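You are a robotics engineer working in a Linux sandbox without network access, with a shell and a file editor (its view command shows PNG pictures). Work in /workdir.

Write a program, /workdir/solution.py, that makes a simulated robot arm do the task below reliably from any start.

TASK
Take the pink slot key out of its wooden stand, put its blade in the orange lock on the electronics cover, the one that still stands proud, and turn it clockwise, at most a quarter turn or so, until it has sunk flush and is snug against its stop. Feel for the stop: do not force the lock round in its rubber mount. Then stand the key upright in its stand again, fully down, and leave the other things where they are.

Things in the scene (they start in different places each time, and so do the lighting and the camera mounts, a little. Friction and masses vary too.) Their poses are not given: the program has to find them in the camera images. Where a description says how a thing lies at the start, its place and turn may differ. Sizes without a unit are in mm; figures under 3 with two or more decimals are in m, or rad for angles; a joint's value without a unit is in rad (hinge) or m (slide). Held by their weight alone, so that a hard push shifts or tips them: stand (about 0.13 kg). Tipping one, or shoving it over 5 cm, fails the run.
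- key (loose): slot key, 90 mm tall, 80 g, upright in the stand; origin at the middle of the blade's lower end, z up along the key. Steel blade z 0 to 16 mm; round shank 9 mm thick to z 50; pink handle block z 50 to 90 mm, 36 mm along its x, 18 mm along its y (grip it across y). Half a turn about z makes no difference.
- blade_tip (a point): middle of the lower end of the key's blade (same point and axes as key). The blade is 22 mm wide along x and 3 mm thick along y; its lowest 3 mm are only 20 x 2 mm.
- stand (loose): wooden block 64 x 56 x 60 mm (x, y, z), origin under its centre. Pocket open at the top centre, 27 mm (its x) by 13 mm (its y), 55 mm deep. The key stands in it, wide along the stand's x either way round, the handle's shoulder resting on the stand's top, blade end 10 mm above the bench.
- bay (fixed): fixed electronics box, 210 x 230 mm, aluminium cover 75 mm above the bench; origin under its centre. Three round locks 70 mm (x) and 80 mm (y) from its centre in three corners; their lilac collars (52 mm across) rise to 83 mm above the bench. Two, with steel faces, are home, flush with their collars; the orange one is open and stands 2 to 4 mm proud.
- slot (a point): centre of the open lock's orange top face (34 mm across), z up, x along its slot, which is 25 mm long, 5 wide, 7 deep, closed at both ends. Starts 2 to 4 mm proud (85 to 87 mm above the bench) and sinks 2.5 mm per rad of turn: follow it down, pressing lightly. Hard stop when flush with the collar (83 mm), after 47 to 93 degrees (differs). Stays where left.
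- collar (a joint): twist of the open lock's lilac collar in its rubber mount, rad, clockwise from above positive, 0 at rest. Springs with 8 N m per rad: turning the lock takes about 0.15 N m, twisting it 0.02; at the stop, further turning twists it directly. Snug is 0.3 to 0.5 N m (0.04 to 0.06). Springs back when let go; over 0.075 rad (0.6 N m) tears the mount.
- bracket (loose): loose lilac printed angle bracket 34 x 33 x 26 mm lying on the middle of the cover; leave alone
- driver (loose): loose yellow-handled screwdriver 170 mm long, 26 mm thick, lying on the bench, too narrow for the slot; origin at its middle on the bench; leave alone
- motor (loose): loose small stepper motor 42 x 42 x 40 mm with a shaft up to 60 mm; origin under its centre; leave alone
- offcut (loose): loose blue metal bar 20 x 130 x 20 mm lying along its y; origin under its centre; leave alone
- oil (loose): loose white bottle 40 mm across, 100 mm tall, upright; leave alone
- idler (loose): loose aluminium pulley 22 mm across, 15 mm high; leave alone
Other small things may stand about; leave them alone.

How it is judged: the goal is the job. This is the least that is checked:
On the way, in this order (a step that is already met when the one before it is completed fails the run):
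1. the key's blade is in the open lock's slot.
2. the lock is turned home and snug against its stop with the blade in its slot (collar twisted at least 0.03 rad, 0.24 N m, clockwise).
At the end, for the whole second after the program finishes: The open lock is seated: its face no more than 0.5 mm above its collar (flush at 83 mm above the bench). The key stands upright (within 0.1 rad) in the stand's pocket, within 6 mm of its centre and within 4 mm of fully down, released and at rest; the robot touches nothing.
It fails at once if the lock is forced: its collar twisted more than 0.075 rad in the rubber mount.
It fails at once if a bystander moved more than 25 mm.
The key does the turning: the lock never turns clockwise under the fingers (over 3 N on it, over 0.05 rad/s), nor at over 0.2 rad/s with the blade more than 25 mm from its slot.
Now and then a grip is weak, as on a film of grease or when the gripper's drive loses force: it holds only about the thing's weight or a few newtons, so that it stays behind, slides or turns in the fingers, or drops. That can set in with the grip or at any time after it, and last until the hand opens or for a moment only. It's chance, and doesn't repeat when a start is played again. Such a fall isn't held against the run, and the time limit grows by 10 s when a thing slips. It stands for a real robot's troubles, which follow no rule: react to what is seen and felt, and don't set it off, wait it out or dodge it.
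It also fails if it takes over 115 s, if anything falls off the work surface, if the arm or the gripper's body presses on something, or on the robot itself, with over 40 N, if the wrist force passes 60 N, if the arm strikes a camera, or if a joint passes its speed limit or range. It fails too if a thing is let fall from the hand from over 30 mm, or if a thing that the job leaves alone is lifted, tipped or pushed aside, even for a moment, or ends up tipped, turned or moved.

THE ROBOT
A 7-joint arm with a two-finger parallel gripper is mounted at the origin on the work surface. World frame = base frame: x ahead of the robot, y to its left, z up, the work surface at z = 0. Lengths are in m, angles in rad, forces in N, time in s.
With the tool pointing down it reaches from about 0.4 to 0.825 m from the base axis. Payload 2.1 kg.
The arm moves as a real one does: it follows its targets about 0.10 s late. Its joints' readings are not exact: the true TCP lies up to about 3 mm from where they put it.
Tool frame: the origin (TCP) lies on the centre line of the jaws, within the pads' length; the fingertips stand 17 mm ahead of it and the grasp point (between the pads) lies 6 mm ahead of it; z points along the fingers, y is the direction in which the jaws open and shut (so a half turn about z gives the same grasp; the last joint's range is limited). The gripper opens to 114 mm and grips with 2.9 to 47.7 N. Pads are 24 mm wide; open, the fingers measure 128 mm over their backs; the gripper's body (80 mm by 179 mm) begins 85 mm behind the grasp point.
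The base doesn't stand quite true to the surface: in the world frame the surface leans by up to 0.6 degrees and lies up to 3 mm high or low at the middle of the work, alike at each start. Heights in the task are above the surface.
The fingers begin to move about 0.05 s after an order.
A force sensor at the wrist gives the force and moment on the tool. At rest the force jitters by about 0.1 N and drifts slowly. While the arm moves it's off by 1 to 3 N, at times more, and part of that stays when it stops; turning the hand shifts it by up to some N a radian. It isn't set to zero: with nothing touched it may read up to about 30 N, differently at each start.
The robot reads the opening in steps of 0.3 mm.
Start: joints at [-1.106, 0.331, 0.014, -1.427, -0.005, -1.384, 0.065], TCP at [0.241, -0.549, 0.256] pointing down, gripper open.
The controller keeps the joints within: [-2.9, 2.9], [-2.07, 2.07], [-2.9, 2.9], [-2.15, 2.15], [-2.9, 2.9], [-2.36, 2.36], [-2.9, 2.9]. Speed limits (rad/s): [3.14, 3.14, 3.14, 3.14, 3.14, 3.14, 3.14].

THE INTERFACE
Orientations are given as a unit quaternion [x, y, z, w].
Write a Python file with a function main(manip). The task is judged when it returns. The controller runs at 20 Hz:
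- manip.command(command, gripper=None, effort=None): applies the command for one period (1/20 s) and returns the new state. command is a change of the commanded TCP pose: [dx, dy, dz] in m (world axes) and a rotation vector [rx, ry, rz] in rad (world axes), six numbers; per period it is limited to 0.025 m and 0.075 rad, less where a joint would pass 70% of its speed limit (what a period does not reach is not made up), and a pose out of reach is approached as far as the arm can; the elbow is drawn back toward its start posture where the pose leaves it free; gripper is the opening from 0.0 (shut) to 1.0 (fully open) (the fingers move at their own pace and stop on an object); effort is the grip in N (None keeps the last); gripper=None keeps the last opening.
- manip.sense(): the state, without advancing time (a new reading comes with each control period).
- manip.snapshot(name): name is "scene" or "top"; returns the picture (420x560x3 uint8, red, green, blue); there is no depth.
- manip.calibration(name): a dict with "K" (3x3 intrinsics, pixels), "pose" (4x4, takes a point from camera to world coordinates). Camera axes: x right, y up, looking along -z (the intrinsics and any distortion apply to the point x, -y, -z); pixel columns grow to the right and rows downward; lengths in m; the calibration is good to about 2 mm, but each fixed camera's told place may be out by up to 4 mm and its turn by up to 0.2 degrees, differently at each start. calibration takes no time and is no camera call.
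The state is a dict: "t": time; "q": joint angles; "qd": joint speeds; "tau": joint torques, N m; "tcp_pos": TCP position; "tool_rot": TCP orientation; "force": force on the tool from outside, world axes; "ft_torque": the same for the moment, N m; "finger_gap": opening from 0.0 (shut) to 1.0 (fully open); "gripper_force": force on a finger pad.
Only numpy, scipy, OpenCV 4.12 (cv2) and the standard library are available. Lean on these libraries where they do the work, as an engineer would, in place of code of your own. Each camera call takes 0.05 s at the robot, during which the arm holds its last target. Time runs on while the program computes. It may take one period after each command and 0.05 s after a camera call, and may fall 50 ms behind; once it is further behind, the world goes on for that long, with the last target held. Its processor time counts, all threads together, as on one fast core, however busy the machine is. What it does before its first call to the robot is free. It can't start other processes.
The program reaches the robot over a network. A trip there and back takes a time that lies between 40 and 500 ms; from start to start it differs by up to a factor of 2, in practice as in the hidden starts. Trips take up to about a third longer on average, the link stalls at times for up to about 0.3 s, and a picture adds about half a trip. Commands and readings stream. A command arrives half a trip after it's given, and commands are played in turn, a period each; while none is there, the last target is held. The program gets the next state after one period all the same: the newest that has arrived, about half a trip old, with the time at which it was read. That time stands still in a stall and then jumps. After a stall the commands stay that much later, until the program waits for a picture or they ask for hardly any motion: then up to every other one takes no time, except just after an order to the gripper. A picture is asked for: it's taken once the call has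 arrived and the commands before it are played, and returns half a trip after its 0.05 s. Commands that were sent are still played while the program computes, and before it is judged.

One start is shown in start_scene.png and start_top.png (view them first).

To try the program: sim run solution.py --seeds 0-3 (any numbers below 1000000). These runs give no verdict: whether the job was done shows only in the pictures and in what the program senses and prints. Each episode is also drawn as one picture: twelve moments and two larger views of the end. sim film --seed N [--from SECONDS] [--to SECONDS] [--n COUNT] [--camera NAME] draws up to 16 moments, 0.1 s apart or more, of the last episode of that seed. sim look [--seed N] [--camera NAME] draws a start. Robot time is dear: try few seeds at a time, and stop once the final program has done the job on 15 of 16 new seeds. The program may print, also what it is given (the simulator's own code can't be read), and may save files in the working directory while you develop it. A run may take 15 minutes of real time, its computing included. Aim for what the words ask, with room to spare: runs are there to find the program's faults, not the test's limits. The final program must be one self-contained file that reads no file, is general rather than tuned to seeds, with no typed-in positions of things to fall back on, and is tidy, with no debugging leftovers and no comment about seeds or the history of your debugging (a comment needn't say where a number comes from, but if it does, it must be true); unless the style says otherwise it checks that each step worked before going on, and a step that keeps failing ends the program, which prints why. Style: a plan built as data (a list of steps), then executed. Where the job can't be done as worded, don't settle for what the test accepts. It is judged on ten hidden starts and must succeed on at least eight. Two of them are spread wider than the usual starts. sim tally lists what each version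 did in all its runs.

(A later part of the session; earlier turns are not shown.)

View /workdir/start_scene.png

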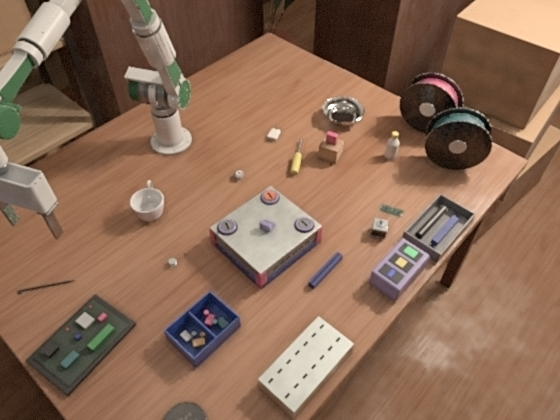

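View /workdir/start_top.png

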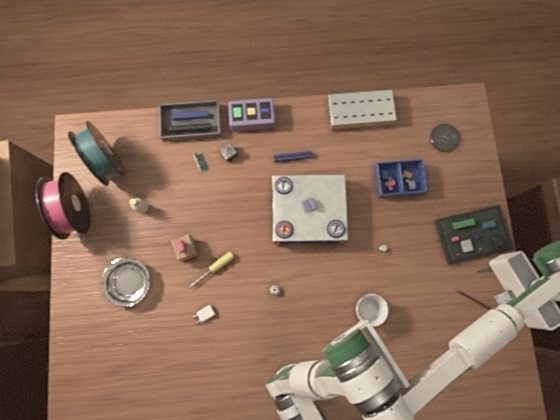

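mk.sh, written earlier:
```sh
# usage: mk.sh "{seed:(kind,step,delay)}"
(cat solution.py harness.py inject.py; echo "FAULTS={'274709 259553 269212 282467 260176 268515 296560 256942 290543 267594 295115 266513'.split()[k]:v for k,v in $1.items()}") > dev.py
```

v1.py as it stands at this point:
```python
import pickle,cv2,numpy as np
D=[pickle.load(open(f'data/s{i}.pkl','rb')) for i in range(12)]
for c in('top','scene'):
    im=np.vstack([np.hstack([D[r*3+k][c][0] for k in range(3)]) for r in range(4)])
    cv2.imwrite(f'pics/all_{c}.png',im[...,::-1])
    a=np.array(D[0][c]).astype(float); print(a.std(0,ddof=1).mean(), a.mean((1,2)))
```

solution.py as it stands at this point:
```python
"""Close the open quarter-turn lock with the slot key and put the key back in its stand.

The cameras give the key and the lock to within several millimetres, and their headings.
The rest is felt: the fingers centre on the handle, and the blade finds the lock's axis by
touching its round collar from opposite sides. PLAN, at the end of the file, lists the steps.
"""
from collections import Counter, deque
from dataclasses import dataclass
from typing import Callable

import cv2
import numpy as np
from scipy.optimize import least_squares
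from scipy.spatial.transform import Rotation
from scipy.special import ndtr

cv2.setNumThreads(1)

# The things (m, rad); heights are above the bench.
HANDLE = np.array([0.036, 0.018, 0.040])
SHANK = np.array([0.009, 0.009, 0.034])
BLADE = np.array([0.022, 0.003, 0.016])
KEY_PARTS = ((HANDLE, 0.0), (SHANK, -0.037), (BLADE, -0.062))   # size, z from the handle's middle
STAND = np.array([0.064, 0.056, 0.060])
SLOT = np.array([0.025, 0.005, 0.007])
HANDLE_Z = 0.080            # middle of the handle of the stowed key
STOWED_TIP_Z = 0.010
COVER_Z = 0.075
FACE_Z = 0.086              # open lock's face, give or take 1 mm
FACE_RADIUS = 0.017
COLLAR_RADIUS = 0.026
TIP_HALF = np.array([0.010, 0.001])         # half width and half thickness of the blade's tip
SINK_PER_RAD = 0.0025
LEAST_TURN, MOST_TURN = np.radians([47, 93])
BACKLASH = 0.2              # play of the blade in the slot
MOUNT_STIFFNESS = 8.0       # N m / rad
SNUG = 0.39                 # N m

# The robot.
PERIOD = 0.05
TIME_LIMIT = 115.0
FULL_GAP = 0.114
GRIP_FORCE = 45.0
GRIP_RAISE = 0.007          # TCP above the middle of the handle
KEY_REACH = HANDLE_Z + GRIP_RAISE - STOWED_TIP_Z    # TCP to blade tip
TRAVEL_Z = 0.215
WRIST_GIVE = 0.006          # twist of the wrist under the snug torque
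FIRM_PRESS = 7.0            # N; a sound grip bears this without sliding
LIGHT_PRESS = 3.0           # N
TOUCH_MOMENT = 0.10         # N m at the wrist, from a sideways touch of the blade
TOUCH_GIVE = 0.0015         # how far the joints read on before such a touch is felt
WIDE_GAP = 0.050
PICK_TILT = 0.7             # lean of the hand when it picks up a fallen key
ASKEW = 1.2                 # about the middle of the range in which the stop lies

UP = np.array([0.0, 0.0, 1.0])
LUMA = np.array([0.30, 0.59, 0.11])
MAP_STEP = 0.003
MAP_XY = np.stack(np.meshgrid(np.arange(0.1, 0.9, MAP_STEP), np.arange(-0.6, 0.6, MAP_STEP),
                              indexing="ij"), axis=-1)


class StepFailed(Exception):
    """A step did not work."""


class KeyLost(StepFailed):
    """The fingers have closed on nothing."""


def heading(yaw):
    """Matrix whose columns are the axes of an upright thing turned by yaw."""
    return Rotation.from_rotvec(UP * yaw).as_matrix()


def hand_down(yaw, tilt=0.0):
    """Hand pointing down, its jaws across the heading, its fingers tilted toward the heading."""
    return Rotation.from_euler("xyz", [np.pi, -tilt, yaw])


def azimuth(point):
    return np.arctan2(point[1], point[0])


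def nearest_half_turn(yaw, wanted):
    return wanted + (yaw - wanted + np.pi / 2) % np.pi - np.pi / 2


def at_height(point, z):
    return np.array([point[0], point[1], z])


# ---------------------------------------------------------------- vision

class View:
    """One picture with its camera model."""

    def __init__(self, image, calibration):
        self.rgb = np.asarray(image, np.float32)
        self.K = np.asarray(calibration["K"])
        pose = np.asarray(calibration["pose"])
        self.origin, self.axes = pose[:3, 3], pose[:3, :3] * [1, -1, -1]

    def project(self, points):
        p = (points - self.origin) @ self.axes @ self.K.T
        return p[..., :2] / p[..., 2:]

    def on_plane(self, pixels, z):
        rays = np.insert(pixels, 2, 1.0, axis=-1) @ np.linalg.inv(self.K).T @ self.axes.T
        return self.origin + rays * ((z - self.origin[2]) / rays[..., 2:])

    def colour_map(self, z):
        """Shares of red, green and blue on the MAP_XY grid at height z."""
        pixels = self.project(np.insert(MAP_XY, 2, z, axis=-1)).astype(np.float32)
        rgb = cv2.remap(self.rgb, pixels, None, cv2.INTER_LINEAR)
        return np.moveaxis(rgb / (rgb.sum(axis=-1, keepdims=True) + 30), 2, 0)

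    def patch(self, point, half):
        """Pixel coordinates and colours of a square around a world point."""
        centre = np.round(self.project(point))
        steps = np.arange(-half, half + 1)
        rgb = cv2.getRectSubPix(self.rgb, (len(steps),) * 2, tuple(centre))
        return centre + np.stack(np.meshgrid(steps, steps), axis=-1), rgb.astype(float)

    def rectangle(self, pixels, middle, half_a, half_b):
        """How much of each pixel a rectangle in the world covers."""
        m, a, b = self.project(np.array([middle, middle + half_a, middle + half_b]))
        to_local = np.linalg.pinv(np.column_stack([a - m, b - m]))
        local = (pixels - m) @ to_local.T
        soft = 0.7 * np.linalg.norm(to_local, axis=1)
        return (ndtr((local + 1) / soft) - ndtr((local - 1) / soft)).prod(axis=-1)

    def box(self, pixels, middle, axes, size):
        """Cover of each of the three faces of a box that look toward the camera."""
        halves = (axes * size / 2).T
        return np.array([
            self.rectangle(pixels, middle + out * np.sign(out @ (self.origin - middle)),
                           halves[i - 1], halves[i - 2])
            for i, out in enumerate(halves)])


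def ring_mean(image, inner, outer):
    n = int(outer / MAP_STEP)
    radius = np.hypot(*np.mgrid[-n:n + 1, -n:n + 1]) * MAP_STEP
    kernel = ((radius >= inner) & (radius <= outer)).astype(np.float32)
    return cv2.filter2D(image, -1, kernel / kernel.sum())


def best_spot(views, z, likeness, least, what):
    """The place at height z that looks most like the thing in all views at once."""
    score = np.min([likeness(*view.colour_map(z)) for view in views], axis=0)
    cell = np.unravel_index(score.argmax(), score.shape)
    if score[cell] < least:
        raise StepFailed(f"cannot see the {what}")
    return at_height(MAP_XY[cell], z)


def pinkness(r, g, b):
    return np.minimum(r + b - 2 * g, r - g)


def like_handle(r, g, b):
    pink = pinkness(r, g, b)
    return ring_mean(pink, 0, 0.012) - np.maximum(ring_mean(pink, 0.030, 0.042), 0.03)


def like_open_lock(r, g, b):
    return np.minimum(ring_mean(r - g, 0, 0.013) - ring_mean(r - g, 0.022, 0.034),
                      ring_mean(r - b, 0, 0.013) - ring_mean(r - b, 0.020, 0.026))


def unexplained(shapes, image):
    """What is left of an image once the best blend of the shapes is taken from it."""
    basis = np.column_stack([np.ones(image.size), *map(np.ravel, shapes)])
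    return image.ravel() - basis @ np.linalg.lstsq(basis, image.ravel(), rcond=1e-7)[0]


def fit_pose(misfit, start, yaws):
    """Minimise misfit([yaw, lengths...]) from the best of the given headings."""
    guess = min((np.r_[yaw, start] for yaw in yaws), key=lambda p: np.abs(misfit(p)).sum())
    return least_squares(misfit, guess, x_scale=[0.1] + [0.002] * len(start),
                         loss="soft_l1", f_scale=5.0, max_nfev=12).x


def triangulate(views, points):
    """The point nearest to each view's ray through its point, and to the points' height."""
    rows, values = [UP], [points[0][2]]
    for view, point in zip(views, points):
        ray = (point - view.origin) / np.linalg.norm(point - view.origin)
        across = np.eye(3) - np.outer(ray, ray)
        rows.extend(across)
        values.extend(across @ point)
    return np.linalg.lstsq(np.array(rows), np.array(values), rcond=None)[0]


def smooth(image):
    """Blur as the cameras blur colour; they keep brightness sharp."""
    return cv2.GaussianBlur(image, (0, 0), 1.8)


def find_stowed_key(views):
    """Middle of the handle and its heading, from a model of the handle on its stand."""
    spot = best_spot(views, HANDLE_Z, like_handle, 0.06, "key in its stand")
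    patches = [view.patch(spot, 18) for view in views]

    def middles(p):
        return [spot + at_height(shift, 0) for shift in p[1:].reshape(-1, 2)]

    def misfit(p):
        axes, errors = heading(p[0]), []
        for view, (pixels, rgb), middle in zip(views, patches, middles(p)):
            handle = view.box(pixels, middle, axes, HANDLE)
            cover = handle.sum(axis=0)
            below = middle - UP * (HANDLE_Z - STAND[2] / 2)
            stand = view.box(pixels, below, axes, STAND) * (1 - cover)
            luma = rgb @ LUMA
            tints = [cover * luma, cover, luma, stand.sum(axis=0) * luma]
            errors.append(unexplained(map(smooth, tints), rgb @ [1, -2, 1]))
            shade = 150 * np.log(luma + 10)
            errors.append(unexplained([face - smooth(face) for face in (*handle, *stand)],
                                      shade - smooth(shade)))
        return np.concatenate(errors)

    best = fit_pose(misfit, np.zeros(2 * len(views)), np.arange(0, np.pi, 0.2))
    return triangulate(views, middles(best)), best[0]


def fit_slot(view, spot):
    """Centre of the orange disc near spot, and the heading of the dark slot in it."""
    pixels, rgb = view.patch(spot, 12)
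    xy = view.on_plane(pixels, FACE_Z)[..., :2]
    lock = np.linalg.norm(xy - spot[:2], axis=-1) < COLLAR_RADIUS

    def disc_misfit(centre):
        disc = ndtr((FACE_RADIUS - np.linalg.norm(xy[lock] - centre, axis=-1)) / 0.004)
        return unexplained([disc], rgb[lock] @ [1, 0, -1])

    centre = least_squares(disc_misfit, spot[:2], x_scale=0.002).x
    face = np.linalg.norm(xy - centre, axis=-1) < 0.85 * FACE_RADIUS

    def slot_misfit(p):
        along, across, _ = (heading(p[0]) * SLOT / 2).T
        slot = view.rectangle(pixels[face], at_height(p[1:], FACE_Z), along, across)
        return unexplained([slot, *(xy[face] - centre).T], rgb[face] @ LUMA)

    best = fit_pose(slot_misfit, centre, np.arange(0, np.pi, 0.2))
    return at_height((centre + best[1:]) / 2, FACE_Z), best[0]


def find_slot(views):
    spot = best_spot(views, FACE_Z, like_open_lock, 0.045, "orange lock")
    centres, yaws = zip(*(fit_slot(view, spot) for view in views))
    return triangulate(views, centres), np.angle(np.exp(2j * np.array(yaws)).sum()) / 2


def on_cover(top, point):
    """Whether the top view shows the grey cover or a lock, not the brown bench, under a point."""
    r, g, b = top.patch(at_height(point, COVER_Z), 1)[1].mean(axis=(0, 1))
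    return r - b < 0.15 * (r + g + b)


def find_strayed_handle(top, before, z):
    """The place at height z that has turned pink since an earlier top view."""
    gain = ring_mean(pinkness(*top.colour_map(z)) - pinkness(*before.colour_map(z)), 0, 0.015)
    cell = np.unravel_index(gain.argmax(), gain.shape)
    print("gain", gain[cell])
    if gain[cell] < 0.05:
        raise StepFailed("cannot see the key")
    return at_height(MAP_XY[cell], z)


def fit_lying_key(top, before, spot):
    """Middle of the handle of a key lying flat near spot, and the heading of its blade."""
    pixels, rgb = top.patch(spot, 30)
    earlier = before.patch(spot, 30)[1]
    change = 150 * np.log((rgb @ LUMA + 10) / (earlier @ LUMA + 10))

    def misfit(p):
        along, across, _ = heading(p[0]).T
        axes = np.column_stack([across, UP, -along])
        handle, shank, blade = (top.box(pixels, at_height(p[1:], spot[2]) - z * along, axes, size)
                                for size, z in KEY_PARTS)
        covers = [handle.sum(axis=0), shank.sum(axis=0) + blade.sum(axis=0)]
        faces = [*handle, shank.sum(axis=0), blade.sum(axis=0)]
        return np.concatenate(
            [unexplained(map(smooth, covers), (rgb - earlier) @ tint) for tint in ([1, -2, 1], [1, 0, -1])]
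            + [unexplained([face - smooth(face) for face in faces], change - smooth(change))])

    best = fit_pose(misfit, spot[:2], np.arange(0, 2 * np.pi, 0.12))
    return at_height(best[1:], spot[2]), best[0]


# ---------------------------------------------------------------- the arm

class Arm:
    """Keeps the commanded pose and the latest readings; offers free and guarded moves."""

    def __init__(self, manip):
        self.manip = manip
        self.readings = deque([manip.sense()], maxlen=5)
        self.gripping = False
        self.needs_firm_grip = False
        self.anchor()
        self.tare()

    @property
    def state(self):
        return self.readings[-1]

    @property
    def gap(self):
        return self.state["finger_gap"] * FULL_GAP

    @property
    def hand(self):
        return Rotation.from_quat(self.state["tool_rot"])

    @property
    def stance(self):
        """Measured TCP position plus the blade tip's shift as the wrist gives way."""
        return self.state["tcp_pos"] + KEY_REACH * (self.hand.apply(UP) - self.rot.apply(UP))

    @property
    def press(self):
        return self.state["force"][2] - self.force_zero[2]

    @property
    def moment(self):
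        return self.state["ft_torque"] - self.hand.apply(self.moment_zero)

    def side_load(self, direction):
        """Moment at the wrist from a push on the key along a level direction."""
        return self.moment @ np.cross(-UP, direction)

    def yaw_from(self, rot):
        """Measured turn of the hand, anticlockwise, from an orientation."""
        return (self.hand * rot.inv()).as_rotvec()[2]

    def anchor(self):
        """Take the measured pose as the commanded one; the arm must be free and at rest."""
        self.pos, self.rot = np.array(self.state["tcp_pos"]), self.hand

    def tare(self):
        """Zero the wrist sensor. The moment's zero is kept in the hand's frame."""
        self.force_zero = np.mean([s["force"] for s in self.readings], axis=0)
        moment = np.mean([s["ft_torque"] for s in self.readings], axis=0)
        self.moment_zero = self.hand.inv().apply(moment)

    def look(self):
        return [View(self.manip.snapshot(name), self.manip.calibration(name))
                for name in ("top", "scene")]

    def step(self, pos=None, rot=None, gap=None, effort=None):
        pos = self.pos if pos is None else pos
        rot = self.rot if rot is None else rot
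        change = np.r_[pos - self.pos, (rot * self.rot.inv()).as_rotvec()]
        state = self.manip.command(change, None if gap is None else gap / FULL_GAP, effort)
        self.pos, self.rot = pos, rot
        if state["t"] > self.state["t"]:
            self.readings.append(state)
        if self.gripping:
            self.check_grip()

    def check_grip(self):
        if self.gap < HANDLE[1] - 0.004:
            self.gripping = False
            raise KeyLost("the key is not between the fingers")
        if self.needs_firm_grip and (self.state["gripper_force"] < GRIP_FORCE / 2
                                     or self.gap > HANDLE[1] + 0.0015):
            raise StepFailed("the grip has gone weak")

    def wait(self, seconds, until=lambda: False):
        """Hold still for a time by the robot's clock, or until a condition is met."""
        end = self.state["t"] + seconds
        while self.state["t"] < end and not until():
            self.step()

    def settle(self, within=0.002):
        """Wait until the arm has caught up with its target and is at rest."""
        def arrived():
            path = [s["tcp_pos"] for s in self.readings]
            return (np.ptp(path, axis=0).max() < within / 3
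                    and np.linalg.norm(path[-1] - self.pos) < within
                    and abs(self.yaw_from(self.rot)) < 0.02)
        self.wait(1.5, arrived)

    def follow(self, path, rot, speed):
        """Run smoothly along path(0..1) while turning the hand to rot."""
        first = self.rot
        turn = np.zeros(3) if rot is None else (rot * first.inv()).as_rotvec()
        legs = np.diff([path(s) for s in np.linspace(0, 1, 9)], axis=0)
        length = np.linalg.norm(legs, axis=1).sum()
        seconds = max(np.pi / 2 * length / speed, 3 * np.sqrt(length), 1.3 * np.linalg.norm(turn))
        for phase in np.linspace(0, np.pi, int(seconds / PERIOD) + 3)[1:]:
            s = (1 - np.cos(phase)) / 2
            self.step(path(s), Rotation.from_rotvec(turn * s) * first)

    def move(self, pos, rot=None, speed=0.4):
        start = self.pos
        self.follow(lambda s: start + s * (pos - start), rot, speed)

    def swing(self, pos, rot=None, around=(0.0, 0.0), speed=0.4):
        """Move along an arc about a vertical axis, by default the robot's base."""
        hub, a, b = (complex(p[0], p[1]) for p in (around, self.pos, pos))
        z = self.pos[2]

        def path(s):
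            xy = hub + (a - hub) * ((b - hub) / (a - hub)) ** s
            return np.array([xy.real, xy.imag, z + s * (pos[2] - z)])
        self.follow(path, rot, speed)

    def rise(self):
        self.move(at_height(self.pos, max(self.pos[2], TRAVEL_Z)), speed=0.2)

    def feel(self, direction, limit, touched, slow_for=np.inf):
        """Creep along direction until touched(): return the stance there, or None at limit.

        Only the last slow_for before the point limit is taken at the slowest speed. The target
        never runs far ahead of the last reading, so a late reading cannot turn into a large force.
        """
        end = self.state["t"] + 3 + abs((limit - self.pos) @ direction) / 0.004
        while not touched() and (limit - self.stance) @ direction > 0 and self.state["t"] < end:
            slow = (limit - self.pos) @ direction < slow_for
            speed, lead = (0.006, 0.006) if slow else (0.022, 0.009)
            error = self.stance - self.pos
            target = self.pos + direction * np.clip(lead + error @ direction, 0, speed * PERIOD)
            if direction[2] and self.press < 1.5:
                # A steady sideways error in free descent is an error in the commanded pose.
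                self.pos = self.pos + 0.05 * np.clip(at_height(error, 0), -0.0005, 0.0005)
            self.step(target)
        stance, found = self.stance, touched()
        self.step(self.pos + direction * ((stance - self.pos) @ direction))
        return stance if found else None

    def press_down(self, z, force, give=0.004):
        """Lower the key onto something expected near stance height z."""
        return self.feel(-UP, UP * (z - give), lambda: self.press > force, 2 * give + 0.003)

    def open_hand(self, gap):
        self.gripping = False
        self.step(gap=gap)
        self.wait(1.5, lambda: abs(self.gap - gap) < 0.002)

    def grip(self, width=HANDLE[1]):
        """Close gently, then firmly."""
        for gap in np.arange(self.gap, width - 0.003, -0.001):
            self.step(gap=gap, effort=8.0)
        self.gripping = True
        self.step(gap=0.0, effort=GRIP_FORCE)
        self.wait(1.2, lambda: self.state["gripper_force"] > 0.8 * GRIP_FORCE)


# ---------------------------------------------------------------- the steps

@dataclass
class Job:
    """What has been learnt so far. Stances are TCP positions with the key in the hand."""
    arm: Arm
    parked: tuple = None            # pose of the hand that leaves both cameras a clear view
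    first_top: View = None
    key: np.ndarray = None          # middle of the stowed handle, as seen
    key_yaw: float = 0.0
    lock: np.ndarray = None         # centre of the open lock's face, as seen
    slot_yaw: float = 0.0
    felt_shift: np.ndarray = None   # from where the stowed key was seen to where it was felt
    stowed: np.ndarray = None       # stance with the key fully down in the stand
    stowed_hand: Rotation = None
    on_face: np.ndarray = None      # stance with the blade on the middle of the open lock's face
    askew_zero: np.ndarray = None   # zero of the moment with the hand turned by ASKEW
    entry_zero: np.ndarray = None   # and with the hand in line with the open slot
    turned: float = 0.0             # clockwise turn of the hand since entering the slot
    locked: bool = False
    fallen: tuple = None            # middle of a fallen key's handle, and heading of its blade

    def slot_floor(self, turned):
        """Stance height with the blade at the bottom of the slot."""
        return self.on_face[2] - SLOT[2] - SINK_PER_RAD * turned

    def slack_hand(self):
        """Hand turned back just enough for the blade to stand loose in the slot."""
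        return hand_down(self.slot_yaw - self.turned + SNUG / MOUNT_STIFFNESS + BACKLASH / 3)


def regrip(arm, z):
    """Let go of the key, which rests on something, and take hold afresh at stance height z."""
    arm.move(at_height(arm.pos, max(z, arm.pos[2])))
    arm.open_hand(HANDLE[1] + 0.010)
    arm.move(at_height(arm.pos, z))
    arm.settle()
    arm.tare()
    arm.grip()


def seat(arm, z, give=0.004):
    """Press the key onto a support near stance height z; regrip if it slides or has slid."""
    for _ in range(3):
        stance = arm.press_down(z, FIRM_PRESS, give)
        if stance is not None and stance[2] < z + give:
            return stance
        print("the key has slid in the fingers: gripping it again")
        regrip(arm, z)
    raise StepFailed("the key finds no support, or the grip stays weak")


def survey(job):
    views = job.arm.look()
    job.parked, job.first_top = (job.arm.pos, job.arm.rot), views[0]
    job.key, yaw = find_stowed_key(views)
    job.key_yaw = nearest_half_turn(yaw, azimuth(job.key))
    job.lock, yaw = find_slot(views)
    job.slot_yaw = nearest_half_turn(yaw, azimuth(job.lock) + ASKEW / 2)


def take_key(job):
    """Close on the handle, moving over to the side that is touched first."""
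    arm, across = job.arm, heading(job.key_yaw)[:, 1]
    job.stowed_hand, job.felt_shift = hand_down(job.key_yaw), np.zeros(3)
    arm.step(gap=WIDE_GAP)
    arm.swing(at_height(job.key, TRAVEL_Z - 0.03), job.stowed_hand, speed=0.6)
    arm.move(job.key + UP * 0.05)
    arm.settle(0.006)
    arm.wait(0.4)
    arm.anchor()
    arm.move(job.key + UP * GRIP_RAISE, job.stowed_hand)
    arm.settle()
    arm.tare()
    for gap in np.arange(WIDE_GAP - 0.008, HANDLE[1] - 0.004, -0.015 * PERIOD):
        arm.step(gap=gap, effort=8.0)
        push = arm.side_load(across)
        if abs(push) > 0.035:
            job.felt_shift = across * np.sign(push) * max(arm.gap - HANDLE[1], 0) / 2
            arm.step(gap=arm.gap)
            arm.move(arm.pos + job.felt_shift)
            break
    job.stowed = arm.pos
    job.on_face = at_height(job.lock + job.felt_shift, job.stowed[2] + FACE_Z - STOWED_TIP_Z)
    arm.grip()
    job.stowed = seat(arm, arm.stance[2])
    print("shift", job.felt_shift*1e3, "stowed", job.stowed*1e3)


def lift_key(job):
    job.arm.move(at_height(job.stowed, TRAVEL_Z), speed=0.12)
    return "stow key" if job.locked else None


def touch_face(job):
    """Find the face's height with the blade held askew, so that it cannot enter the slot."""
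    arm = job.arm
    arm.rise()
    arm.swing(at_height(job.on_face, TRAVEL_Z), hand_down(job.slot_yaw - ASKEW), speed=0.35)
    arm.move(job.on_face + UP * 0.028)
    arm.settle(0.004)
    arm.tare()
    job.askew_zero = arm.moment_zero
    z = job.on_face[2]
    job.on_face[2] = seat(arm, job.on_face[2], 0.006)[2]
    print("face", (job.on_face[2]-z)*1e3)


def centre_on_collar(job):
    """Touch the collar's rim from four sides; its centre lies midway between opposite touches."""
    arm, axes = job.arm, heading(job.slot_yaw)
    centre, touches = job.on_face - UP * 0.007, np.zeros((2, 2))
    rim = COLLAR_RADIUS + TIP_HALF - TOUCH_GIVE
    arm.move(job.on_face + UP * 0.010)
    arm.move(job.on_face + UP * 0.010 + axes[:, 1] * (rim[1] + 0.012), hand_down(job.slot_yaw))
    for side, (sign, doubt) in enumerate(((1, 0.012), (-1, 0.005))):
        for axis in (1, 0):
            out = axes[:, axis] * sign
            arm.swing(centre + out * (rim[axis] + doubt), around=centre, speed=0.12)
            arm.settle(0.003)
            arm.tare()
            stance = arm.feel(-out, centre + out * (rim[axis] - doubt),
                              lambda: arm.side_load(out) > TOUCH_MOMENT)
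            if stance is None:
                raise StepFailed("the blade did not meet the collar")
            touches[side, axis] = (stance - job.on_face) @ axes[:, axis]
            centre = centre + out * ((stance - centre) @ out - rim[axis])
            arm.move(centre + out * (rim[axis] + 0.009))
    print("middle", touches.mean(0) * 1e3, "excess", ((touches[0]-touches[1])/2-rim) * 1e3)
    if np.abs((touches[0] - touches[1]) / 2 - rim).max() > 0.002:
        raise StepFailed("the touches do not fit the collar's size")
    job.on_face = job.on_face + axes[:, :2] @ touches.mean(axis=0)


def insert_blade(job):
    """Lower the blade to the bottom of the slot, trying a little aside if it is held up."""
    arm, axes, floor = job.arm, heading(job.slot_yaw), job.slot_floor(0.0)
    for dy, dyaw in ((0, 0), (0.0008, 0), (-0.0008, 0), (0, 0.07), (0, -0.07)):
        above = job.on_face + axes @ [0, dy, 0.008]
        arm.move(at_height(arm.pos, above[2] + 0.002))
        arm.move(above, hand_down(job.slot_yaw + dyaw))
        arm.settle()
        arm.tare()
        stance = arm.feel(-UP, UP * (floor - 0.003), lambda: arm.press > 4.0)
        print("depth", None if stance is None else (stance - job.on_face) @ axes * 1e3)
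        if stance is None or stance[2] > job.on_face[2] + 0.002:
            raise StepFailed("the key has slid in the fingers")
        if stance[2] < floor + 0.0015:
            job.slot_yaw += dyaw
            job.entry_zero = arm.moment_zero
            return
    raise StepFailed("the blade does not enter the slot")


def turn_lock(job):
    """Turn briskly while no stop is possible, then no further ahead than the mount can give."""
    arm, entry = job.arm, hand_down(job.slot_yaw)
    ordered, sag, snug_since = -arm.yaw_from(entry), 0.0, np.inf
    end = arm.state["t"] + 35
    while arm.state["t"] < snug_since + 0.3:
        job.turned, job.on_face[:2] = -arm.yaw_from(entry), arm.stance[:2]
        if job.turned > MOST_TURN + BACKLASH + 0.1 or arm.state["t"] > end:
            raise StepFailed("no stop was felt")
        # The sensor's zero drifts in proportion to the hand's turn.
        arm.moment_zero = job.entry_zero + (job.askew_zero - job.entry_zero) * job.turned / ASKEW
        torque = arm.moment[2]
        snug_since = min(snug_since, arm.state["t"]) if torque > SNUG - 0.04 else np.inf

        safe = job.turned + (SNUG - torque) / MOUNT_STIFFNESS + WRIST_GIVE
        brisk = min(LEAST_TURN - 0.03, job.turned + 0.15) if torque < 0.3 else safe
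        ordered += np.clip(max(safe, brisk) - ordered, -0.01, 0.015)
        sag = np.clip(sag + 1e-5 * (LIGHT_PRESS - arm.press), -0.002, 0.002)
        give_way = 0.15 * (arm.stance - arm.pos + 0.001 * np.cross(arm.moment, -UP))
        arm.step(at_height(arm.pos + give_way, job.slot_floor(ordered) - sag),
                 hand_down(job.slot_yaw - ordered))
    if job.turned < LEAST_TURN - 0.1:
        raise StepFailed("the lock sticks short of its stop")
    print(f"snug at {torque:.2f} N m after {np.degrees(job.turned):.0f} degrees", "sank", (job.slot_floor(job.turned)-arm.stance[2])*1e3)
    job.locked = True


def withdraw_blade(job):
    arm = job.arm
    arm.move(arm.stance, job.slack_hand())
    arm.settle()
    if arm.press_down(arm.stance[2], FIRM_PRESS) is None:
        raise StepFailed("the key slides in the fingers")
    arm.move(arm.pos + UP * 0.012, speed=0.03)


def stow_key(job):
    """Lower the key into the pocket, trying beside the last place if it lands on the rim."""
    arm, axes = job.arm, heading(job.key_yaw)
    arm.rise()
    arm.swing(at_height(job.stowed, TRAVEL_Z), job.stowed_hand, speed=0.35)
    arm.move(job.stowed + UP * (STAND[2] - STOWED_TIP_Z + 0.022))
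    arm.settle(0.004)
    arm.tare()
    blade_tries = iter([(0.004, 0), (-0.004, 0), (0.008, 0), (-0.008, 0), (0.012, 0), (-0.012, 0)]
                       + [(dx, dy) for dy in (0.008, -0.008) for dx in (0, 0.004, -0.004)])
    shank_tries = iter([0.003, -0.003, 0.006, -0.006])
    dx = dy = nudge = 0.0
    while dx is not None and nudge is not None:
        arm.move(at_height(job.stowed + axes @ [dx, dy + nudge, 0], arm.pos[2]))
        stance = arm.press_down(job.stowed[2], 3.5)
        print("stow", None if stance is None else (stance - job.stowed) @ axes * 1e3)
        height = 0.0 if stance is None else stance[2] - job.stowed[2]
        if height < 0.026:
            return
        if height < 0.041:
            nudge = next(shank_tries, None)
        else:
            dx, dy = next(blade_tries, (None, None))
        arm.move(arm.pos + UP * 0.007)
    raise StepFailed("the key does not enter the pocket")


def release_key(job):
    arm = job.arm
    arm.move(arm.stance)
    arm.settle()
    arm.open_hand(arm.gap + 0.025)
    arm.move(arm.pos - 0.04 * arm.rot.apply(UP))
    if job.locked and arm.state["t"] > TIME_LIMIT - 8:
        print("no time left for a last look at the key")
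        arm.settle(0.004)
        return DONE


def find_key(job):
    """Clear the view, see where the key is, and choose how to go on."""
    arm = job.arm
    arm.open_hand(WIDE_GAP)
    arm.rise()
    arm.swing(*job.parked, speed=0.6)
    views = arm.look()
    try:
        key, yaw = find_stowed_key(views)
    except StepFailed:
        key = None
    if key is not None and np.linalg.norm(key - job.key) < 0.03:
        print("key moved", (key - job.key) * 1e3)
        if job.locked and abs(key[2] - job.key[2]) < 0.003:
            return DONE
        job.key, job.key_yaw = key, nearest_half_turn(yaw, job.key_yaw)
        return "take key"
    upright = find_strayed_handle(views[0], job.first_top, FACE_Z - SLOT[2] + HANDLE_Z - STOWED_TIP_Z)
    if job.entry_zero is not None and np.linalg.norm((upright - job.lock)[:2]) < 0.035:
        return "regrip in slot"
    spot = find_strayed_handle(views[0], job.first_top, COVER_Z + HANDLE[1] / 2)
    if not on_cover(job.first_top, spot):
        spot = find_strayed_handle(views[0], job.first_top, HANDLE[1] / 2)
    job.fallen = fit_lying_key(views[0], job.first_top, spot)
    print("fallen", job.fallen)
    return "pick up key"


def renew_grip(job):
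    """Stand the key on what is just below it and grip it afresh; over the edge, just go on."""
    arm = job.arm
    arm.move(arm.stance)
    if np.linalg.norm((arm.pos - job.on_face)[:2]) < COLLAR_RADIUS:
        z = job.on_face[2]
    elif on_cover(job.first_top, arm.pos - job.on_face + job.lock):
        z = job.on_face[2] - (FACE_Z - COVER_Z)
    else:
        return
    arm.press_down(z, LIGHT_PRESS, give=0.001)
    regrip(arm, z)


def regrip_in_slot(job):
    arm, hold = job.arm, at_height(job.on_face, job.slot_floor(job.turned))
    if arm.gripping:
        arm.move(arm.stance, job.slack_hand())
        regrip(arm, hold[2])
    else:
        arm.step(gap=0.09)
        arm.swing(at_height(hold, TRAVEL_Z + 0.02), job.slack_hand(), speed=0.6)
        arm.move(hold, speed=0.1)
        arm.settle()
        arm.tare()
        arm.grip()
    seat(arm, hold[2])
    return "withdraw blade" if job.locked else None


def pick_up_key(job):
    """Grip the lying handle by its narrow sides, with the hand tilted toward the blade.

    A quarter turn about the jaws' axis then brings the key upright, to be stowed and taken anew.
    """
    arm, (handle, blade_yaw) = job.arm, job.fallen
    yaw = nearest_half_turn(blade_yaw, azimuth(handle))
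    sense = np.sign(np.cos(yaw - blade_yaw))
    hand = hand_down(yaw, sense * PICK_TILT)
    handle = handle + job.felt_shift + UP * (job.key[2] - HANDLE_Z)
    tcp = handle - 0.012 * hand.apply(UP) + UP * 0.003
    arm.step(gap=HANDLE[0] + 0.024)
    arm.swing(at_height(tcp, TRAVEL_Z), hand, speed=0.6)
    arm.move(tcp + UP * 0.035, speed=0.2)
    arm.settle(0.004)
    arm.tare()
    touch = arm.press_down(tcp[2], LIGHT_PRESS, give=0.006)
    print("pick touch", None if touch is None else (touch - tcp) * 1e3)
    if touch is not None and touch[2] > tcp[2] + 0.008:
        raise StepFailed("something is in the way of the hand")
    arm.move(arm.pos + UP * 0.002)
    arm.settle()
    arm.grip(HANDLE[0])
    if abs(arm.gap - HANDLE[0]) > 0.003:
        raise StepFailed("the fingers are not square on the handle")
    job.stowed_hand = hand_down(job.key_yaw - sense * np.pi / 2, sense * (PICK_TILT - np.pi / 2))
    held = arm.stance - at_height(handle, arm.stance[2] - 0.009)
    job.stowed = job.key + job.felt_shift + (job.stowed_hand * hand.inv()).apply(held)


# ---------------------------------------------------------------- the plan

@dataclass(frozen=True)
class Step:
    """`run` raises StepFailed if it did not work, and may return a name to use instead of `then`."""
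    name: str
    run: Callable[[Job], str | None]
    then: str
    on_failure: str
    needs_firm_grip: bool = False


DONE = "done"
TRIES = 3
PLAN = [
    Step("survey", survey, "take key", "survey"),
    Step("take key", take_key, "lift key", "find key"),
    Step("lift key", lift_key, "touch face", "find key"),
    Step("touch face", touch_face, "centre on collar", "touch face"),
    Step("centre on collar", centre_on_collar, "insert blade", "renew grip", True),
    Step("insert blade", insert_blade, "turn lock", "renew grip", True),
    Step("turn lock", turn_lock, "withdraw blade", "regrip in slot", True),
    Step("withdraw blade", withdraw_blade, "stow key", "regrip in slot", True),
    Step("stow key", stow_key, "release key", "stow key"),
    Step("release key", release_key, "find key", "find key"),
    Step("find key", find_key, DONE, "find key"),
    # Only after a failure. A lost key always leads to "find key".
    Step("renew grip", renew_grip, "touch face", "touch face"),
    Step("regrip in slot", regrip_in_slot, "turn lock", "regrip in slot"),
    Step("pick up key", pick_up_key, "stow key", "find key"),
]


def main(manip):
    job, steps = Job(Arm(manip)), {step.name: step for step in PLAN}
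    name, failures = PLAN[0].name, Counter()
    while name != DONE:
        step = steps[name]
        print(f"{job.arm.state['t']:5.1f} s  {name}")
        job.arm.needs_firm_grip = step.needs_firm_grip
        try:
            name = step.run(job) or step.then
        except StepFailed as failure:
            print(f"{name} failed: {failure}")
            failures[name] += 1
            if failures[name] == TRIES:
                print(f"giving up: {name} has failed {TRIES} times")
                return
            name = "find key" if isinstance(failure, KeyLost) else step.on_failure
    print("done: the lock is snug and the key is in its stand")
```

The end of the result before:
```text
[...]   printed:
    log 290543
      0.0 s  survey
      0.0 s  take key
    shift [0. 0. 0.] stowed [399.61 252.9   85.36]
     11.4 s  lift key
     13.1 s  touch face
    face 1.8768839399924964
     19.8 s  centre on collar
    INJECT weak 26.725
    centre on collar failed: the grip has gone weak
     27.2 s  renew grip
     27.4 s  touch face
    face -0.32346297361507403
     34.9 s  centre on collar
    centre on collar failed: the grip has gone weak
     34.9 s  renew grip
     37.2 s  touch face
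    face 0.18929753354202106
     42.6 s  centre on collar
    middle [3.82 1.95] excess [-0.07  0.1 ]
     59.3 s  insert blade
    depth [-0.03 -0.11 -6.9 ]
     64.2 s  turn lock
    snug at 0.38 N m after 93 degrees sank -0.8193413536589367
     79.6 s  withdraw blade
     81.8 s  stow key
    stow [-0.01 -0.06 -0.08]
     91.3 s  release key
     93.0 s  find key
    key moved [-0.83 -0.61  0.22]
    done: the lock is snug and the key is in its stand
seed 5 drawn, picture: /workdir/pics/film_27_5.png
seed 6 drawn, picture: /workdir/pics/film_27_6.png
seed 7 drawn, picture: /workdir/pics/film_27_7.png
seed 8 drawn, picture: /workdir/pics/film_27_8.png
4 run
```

```bash
cd /workdir; cp data/r268515.pkl data/drop5.pkl; cp data/r256942.pkl data/drop7.pkl; python3 - <<'E'
import pickle,cv2,numpy as np
T=[]
for f in(5,7):
    P=pickle.load(open(f'data/drop{f}.pkl','rb'))[1]
    T.append(np.hstack([cv2.resize(P[i][1],None,fx=1.5,fy=1.5) for i in(2,3)]))
cv2.imwrite('pics/c.png',np.vstack(T)[...,::-1])
E
```

View /workdir/pics/c.png

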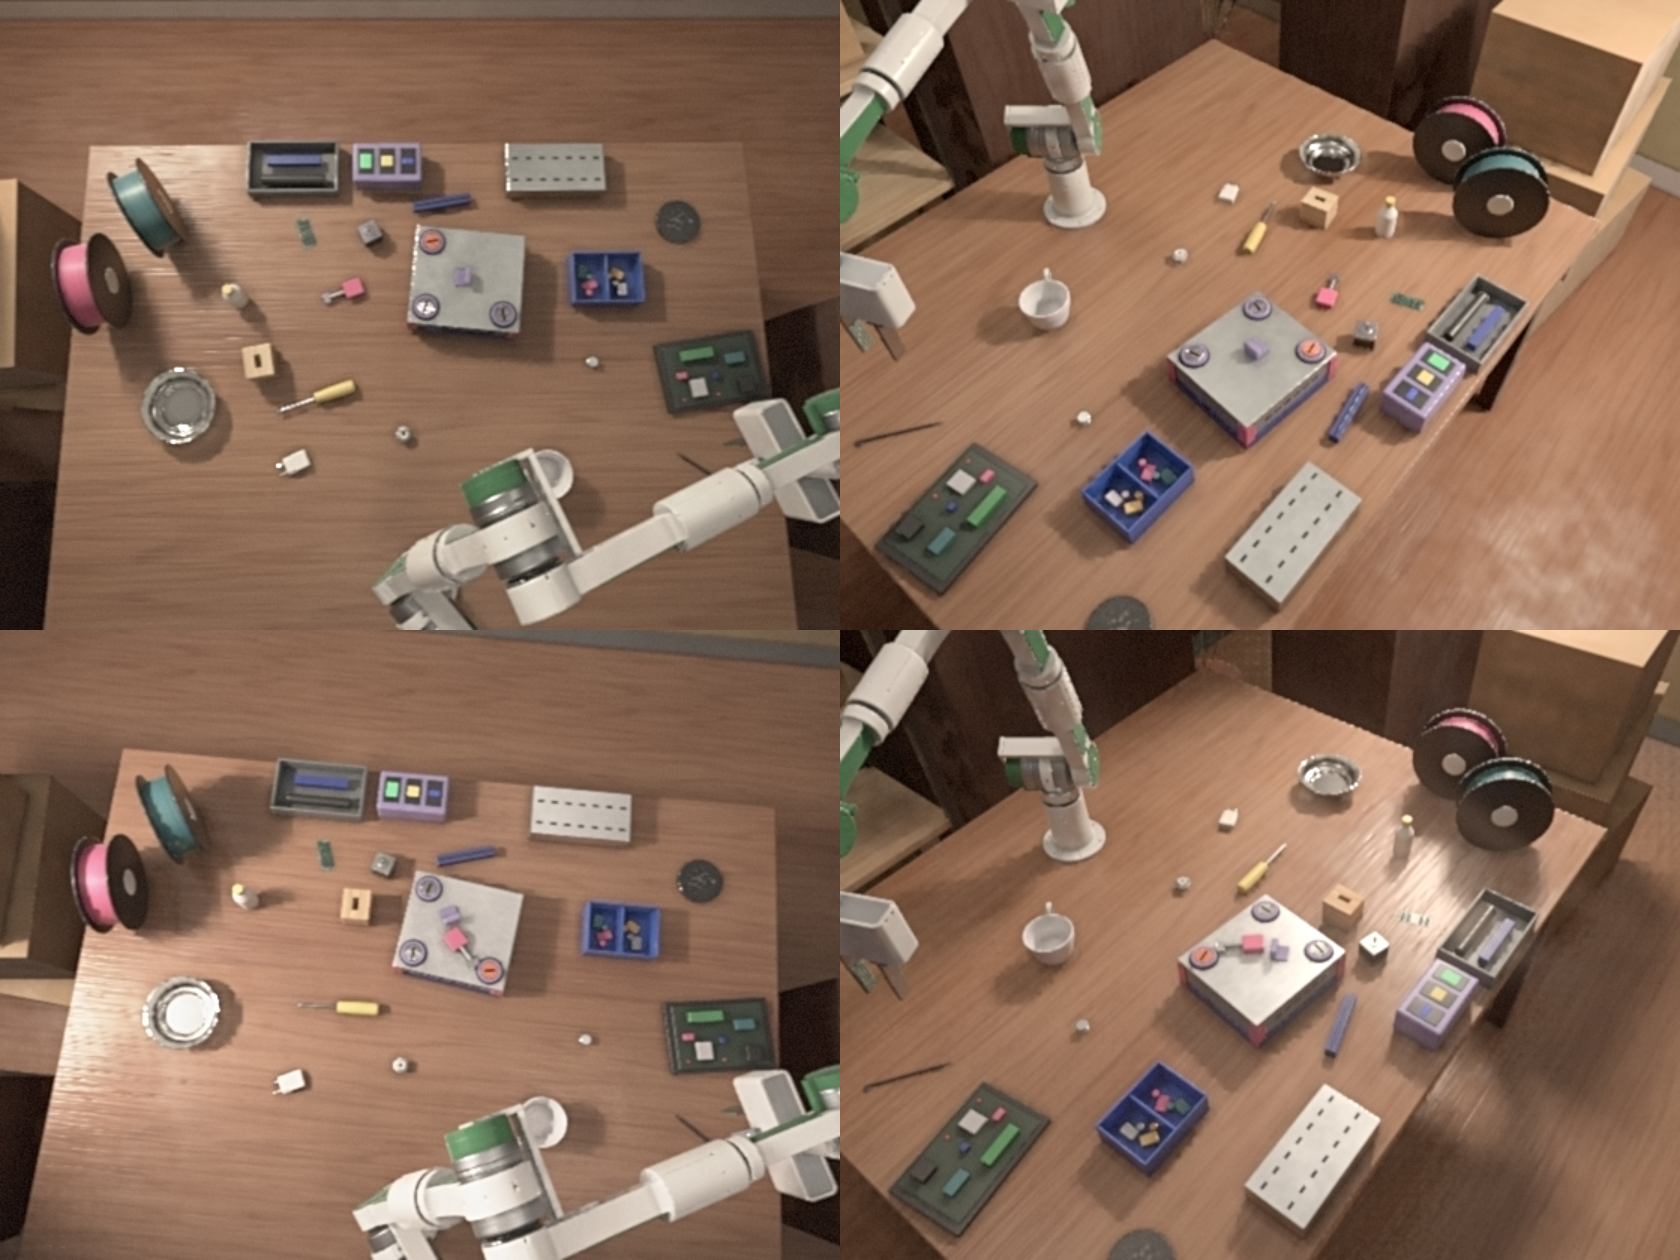

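```bash
cd /workdir; python3 - <<'E'
s=open('solution.py').read()
def rep(a,b,n=1):
    global s
    assert a in s,a
    s=s.replace(a,b,n)
rep("    return np.minimum(r + b - 2 * g, r - g)\n","    return np.minimum(r + b - 2 * g, r - g).clip(0)\n")
rep('''    cell = np.unravel_index(gain.argmax(), gain.shape)
''','''    radius = np.linalg.norm(MAP_XY, axis=-1)
    gain[(radius < REACH[0]) | (radius > REACH[1])] = 0
    cell = np.unravel_index(gain.argmax(), gain.shape)
''')
rep('"cannot see the key")','"cannot see the key within reach")')
rep("FULL_GAP = 0.114\n","REACH = (0.33, 0.82)        # from the base axis\nFULL_GAP = 0.114\n")
rep('''        if self.needs_firm_grip and (self.state["gripper_force"] < GRIP_FORCE / 2
                                     or self.gap > HANDLE[1] + 0.0015):
''','''        if self.needs_firm_grip and (self.weak or self.gap > HANDLE[1] + 0.0015):
''')
rep('''    @property
    def hand(self):''','''    @property
    def weak(self):
        return self.state["gripper_force"] < GRIP_FORCE / 2

    @property
    def hand(self):''')
rep('''self.wait(1.2, lambda: self.state["gripper_force"] > 0.8 * GRIP_FORCE)''','''self.wait(1.2, lambda: not self.weak)''')
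rep('''stance[2] < z + give:
            return stance
        print("the key has slid in the fingers: gripping it again")''','''stance[2] < z + give and not arm.weak:
            return stance
        print("the grip is weak or the key has slid: gripping it again")''')
open('solution.py','w').write(s)
E
cat > v6.py <<'E'
import pickle,time
from solution import *
T=[]
for f in(5,7):
    P=pickle.load(open(f'data/drop{f}.pkl','rb'))[1]
    b,t=View(*P[0][1:3]),View(*P[2][1:3])
    t0=time.process_time()
    spot=find_strayed_handle(t,b,.084);c=on_cover(b,spot)
    if not c: spot=find_strayed_handle(t,b,.009)
    h,y=fit_lying_key(t,b,spot);print(c,h,y,time.process_time()-t0)
    u,w=t.project(h).round().astype(int);im=cv2.resize(t.rgb[w-30:w+30,u-30:u+30].astype(np.uint8),(480,480),interpolation=cv2.INTER_CUBIC)
    for sz,z in KEY_PARTS:
        q=(t.project(h+np.array([[-z+a*sz[2]/2,c*sz[0]/2,0] for a,c in((1,1),(1,-1),(-1,-1),(-1,1))])@heading(y).T)-[u-30,w-30]+.5)*8
        cv2.polylines(im,[q.astype(np.int32)],True,(0,255,0))
    T.append(im)
cv2.imwrite('pics/c.png',np.hstack(T)[...,::-1])
# cover test along a line through each lock
for i in range(12):
    d=pickle.load(open(f'data/s{i}.pkl','rb'));V=[View(d[c][0],d['cal_'+c]) for c in('top','scene')]
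    l,y=find_slot(V);k,ky=find_stowed_key(V)
    print(i,(k*1e3).round(1),np.degrees([ky,y]).round(1),''.join('#' if on_cover(V[0],l+[0,a,0]) else '.' for a in np.arange(-.25,.25,.01)))
E
OMP_NUM_THREADS=1 python3 v6.py
```

View /workdir/pics/c.png

```text
gain 0.1424073
gain 0.14281718
False [0.60857589 0.1463714  0.009     ] 1.9341516963802277 0.438319888
gain 0.16015413
True [ 0.55553911 -0.05049052  0.084     ] 3.850462951249295 0.31124586900000006
0 [408.6 246.7  83.4] [  6.6 -38.2] .......#################...##.....................
1 [471.8 176.4  78.8] [ 11.3 -24.7] ........################...###....................
2 [555.9 345.5  82.7] [169.1 -45.1] .....###################...##.....................
3 [604.6 145.2  81.3] [ 23.1 -39.2] .....................###...###################....
4 [540.4 220.1  82.1] [  0.9 -53.1] .....###################...##.....................
5 [443.4 335.8  81. ] [  9.3 -79.4] .....###################...###.........##.......##
6 [431.3 290.4  80.2] [ 15.6 -35.8] ##...###################...##.....................
7 [616.  165.8  81.5] [ 0.6 -2.9] .....................###..####################....
8 [399.5 252.8  78.2] [150.6 -12.3] .....###################...###....................
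9 [613.3 188.8  83.5] [22.   8.9] .....###################...###....................
10 [502.  346.1  80.6] [168.8   2.8] .....###################...##.....................
11 [486.8 140.   79.9] [  5.2 -57.3] ######...............###...###############........
```

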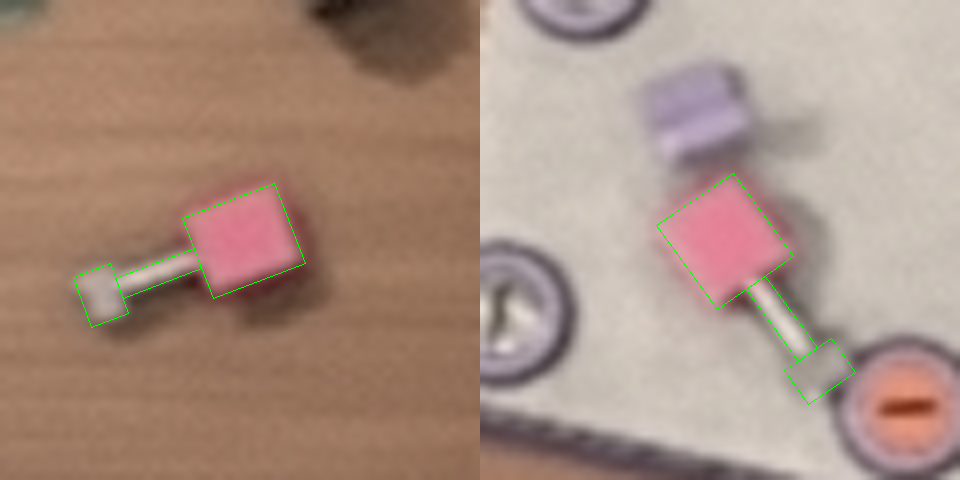

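```bash
cd /workdir; python3 - <<'E'
s=open('solution.py').read()
def rep(a,b,n=1):
    global s
    assert a in s,a
    s=s.replace(a,b,n)
rep("    arm.move(tcp + UP * 0.035, speed=0.2)\n","    arm.move(at_height(tcp, max(tcp[2] + 0.025, COVER_Z)), speed=0.2)\n")
rep("    if not on_cover(job.first_top, spot):\n","    if np.linalg.norm(spot - job.lock) > COLLAR_RADIUS and not on_cover(job.first_top, spot):\n")
rep("the grey cover or a lock, not","the grey cover, not")
open('solution.py','w').write(s)
E
sh mk.sh "{5:('drop','touch face',0.9),9:('drop','stow key',0.2),7:('drop','stow key',1.3),10:('drop','withdraw blade',1.3)}"; sim run dev.py --seeds 5,7,9,10
```

```text
seed 5: stopped at 40.29 s: the arm or the gripper's body pressed on something with over 40 N (arm forearm on table_c0) (40.29 s, 1.0 s of it while the program computed)
  peaks (forces smoothed over 0.04 s; joint_speed as a share of its limit): {'wrist_N': 16.19, 'joint_speed': 0.75}
  printed:
    log 268515
      0.0 s  survey
      0.0 s  take key
    shift [0. 0. 0.] stowed [444.27 334.14  87.88]
     12.9 s  lift key
     14.6 s  touch face
    INJECT drop 15.4333
    touch face failed: the key is not between the fingers
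     16.3 s  find key
    gain 0.14311562
    gain 0.1433549
    gain 0.14373633
    fallen (array([0.61, 0.15, 0.01]), np.float64(1.7905908473917374))
     20.0 s  pick up key
    pick touch [-0.42  0.18  1.47]
     34.7 s  stow key
seed 7: ran (100.98 s, 1.25 s of it while the program computed)
  peaks (forces smoothed over 0.04 s; joint_speed as a share of its limit): {'wrist_N': 16.71, 'joint_speed': 0.39}
  printed:
    log 256942
      0.0 s  survey
      0.0 s  take key
    shift [0. 0. 0.] stowed [616.56 165.84  88.76]
     11.7 s  lift key
     13.4 s  touch face
    face 0.3796006581923139
     20.6 s  centre on collar
    middle [2.55 0.32] excess [ 0.62 -0.32]
     38.2 s  insert blade
    depth [-0.12 -0.21 -6.9 ]
     43.3 s  turn lock
    snug at 0.37 N m after 88 degrees sank -0.8718360790494761
     61.1 s  withdraw blade
     63.1 s  stow key
    INJECT drop 64.3
    stow key failed: the key is not between the fingers
     65.2 s  find key
    gain 0.15927914
    gain 0.16108477
    fallen (array([ 0.56, -0.05,  0.08]), np.float64(0.4344910312156214))
     68.8 s  pick up key
    pick touch [0.13 0.08 1.33]
     80.1 s  stow key
    stow [0.32 0.78 3.58]
     92.0 s  release key
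     93.6 s  find key
    key moved [-0.65  3.46  0.33]
    done: the lock is snug and the key is in its stand
seed 9: stopped at 115.01 s: out of time (115.01 s, 0.92 s of it while the program computed)
  peaks (forces smoothed over 0.04 s; joint_speed as a share of its limit): {'wrist_N': 15.47, 'joint_speed': 0.45}
  printed:
    log 267594
      0.0 s  survey
      0.0 s  take key
    shift [0. 0. 0.] stowed [613.78 188.82  90.65]
     10.9 s  lift key
     12.6 s  touch face
    face -0.2652312066925844
     19.4 s  centre on collar
    middle [ 0.58 -1.4 ] excess [0.13 0.49]
     36.7 s  insert blade
    depth [-0.08 -0.01 -6.83]
     41.7 s  turn lock
    snug at 0.36 N m after 77 degrees sank -0.7525873436604325
     53.9 s  withdraw blade
     56.1 s  stow key
    INJECT drop 56.2917
    stow key failed: the key is not between the fingers
     57.0 s  find key
    gain 0.17996064
    gain 0.18185844
    fallen (array([ 0.61, -0.19,  0.08]), np.float64(5.171213397691805))
     60.4 s  pick up key
    pick touch [-0.13 -0.11 -0.07]
     72.5 s  stow key
    stow [ 0.32  0.61 31.89]
    stow [ 1.08  3.04 31.86]
    stow [ 1.4  -3.88 31.82]
    stow [ 0.39  7.21 31.87]
    stow [ 1.06 -7.14 31.81]
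    stow key failed: the key does not enter the pocket
     87.3 s  stow key
    stow [ 0.1   0.62 47.01]
    stow [ 5.46 -0.34 46.98]
    stow [-3.75  0.72 46.96]
    stow [ 9.06  0.04 47.02]
    stow [-8.06 -0.58 46.84]
    stow [12.98  0.49 47.07]
    stow [-12.22  -0.31  46.85]
    stow [ 0.92  8.69 46.97]
    stow [ 5.16  8.28 46.97]
    stow [-4.14  7.56 46.93]
    stow [ 0.37 -7.42 -2.82]
    113.8 s  release key
seed 10: ran (81.88 s, 0.6 s of it while the program computed)
  peaks (forces smoothed over 0.04 s; joint_speed as a share of its limit): {'wrist_N': 15.61, 'joint_speed': 0.33}
  printed:
    log 295115
      0.0 s  survey
      0.0 s  take key
    shift [0.39 2.02 0.  ] stowed [503.75 345.91  87.48]
     12.8 s  lift key
     14.5 s  touch face
    face 1.3541010589380176
     21.2 s  centre on collar
    middle [ 3.24 -3.07] excess [0.2  0.24]
     38.3 s  insert blade
    depth [-0.04 -0.05 -6.81]
     43.1 s  turn lock
    snug at 0.38 N m after 92 degrees sank -0.6249922187291646
     58.2 s  withdraw blade
    INJECT drop 59.425
    withdraw blade failed: the grip has gone weak
     59.8 s  regrip in slot
     62.7 s  withdraw blade
     63.6 s  stow key
    stow [-0.01 -0.04 -0.41]
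     73.3 s  release key
     74.7 s  find key
    key moved [ 0.63 -0.07  0.01]
    done: the lock is snug and the key is in its stand
seed 5 drawn, picture: /workdir/pics/film_31_5.png
seed 7 drawn, picture: /workdir/pics/film_31_7.png
seed 9 drawn, picture: /workdir/pics/film_31_9.png
seed 10 drawn, picture: /workdir/pics/film_31_10.png
4 run
```

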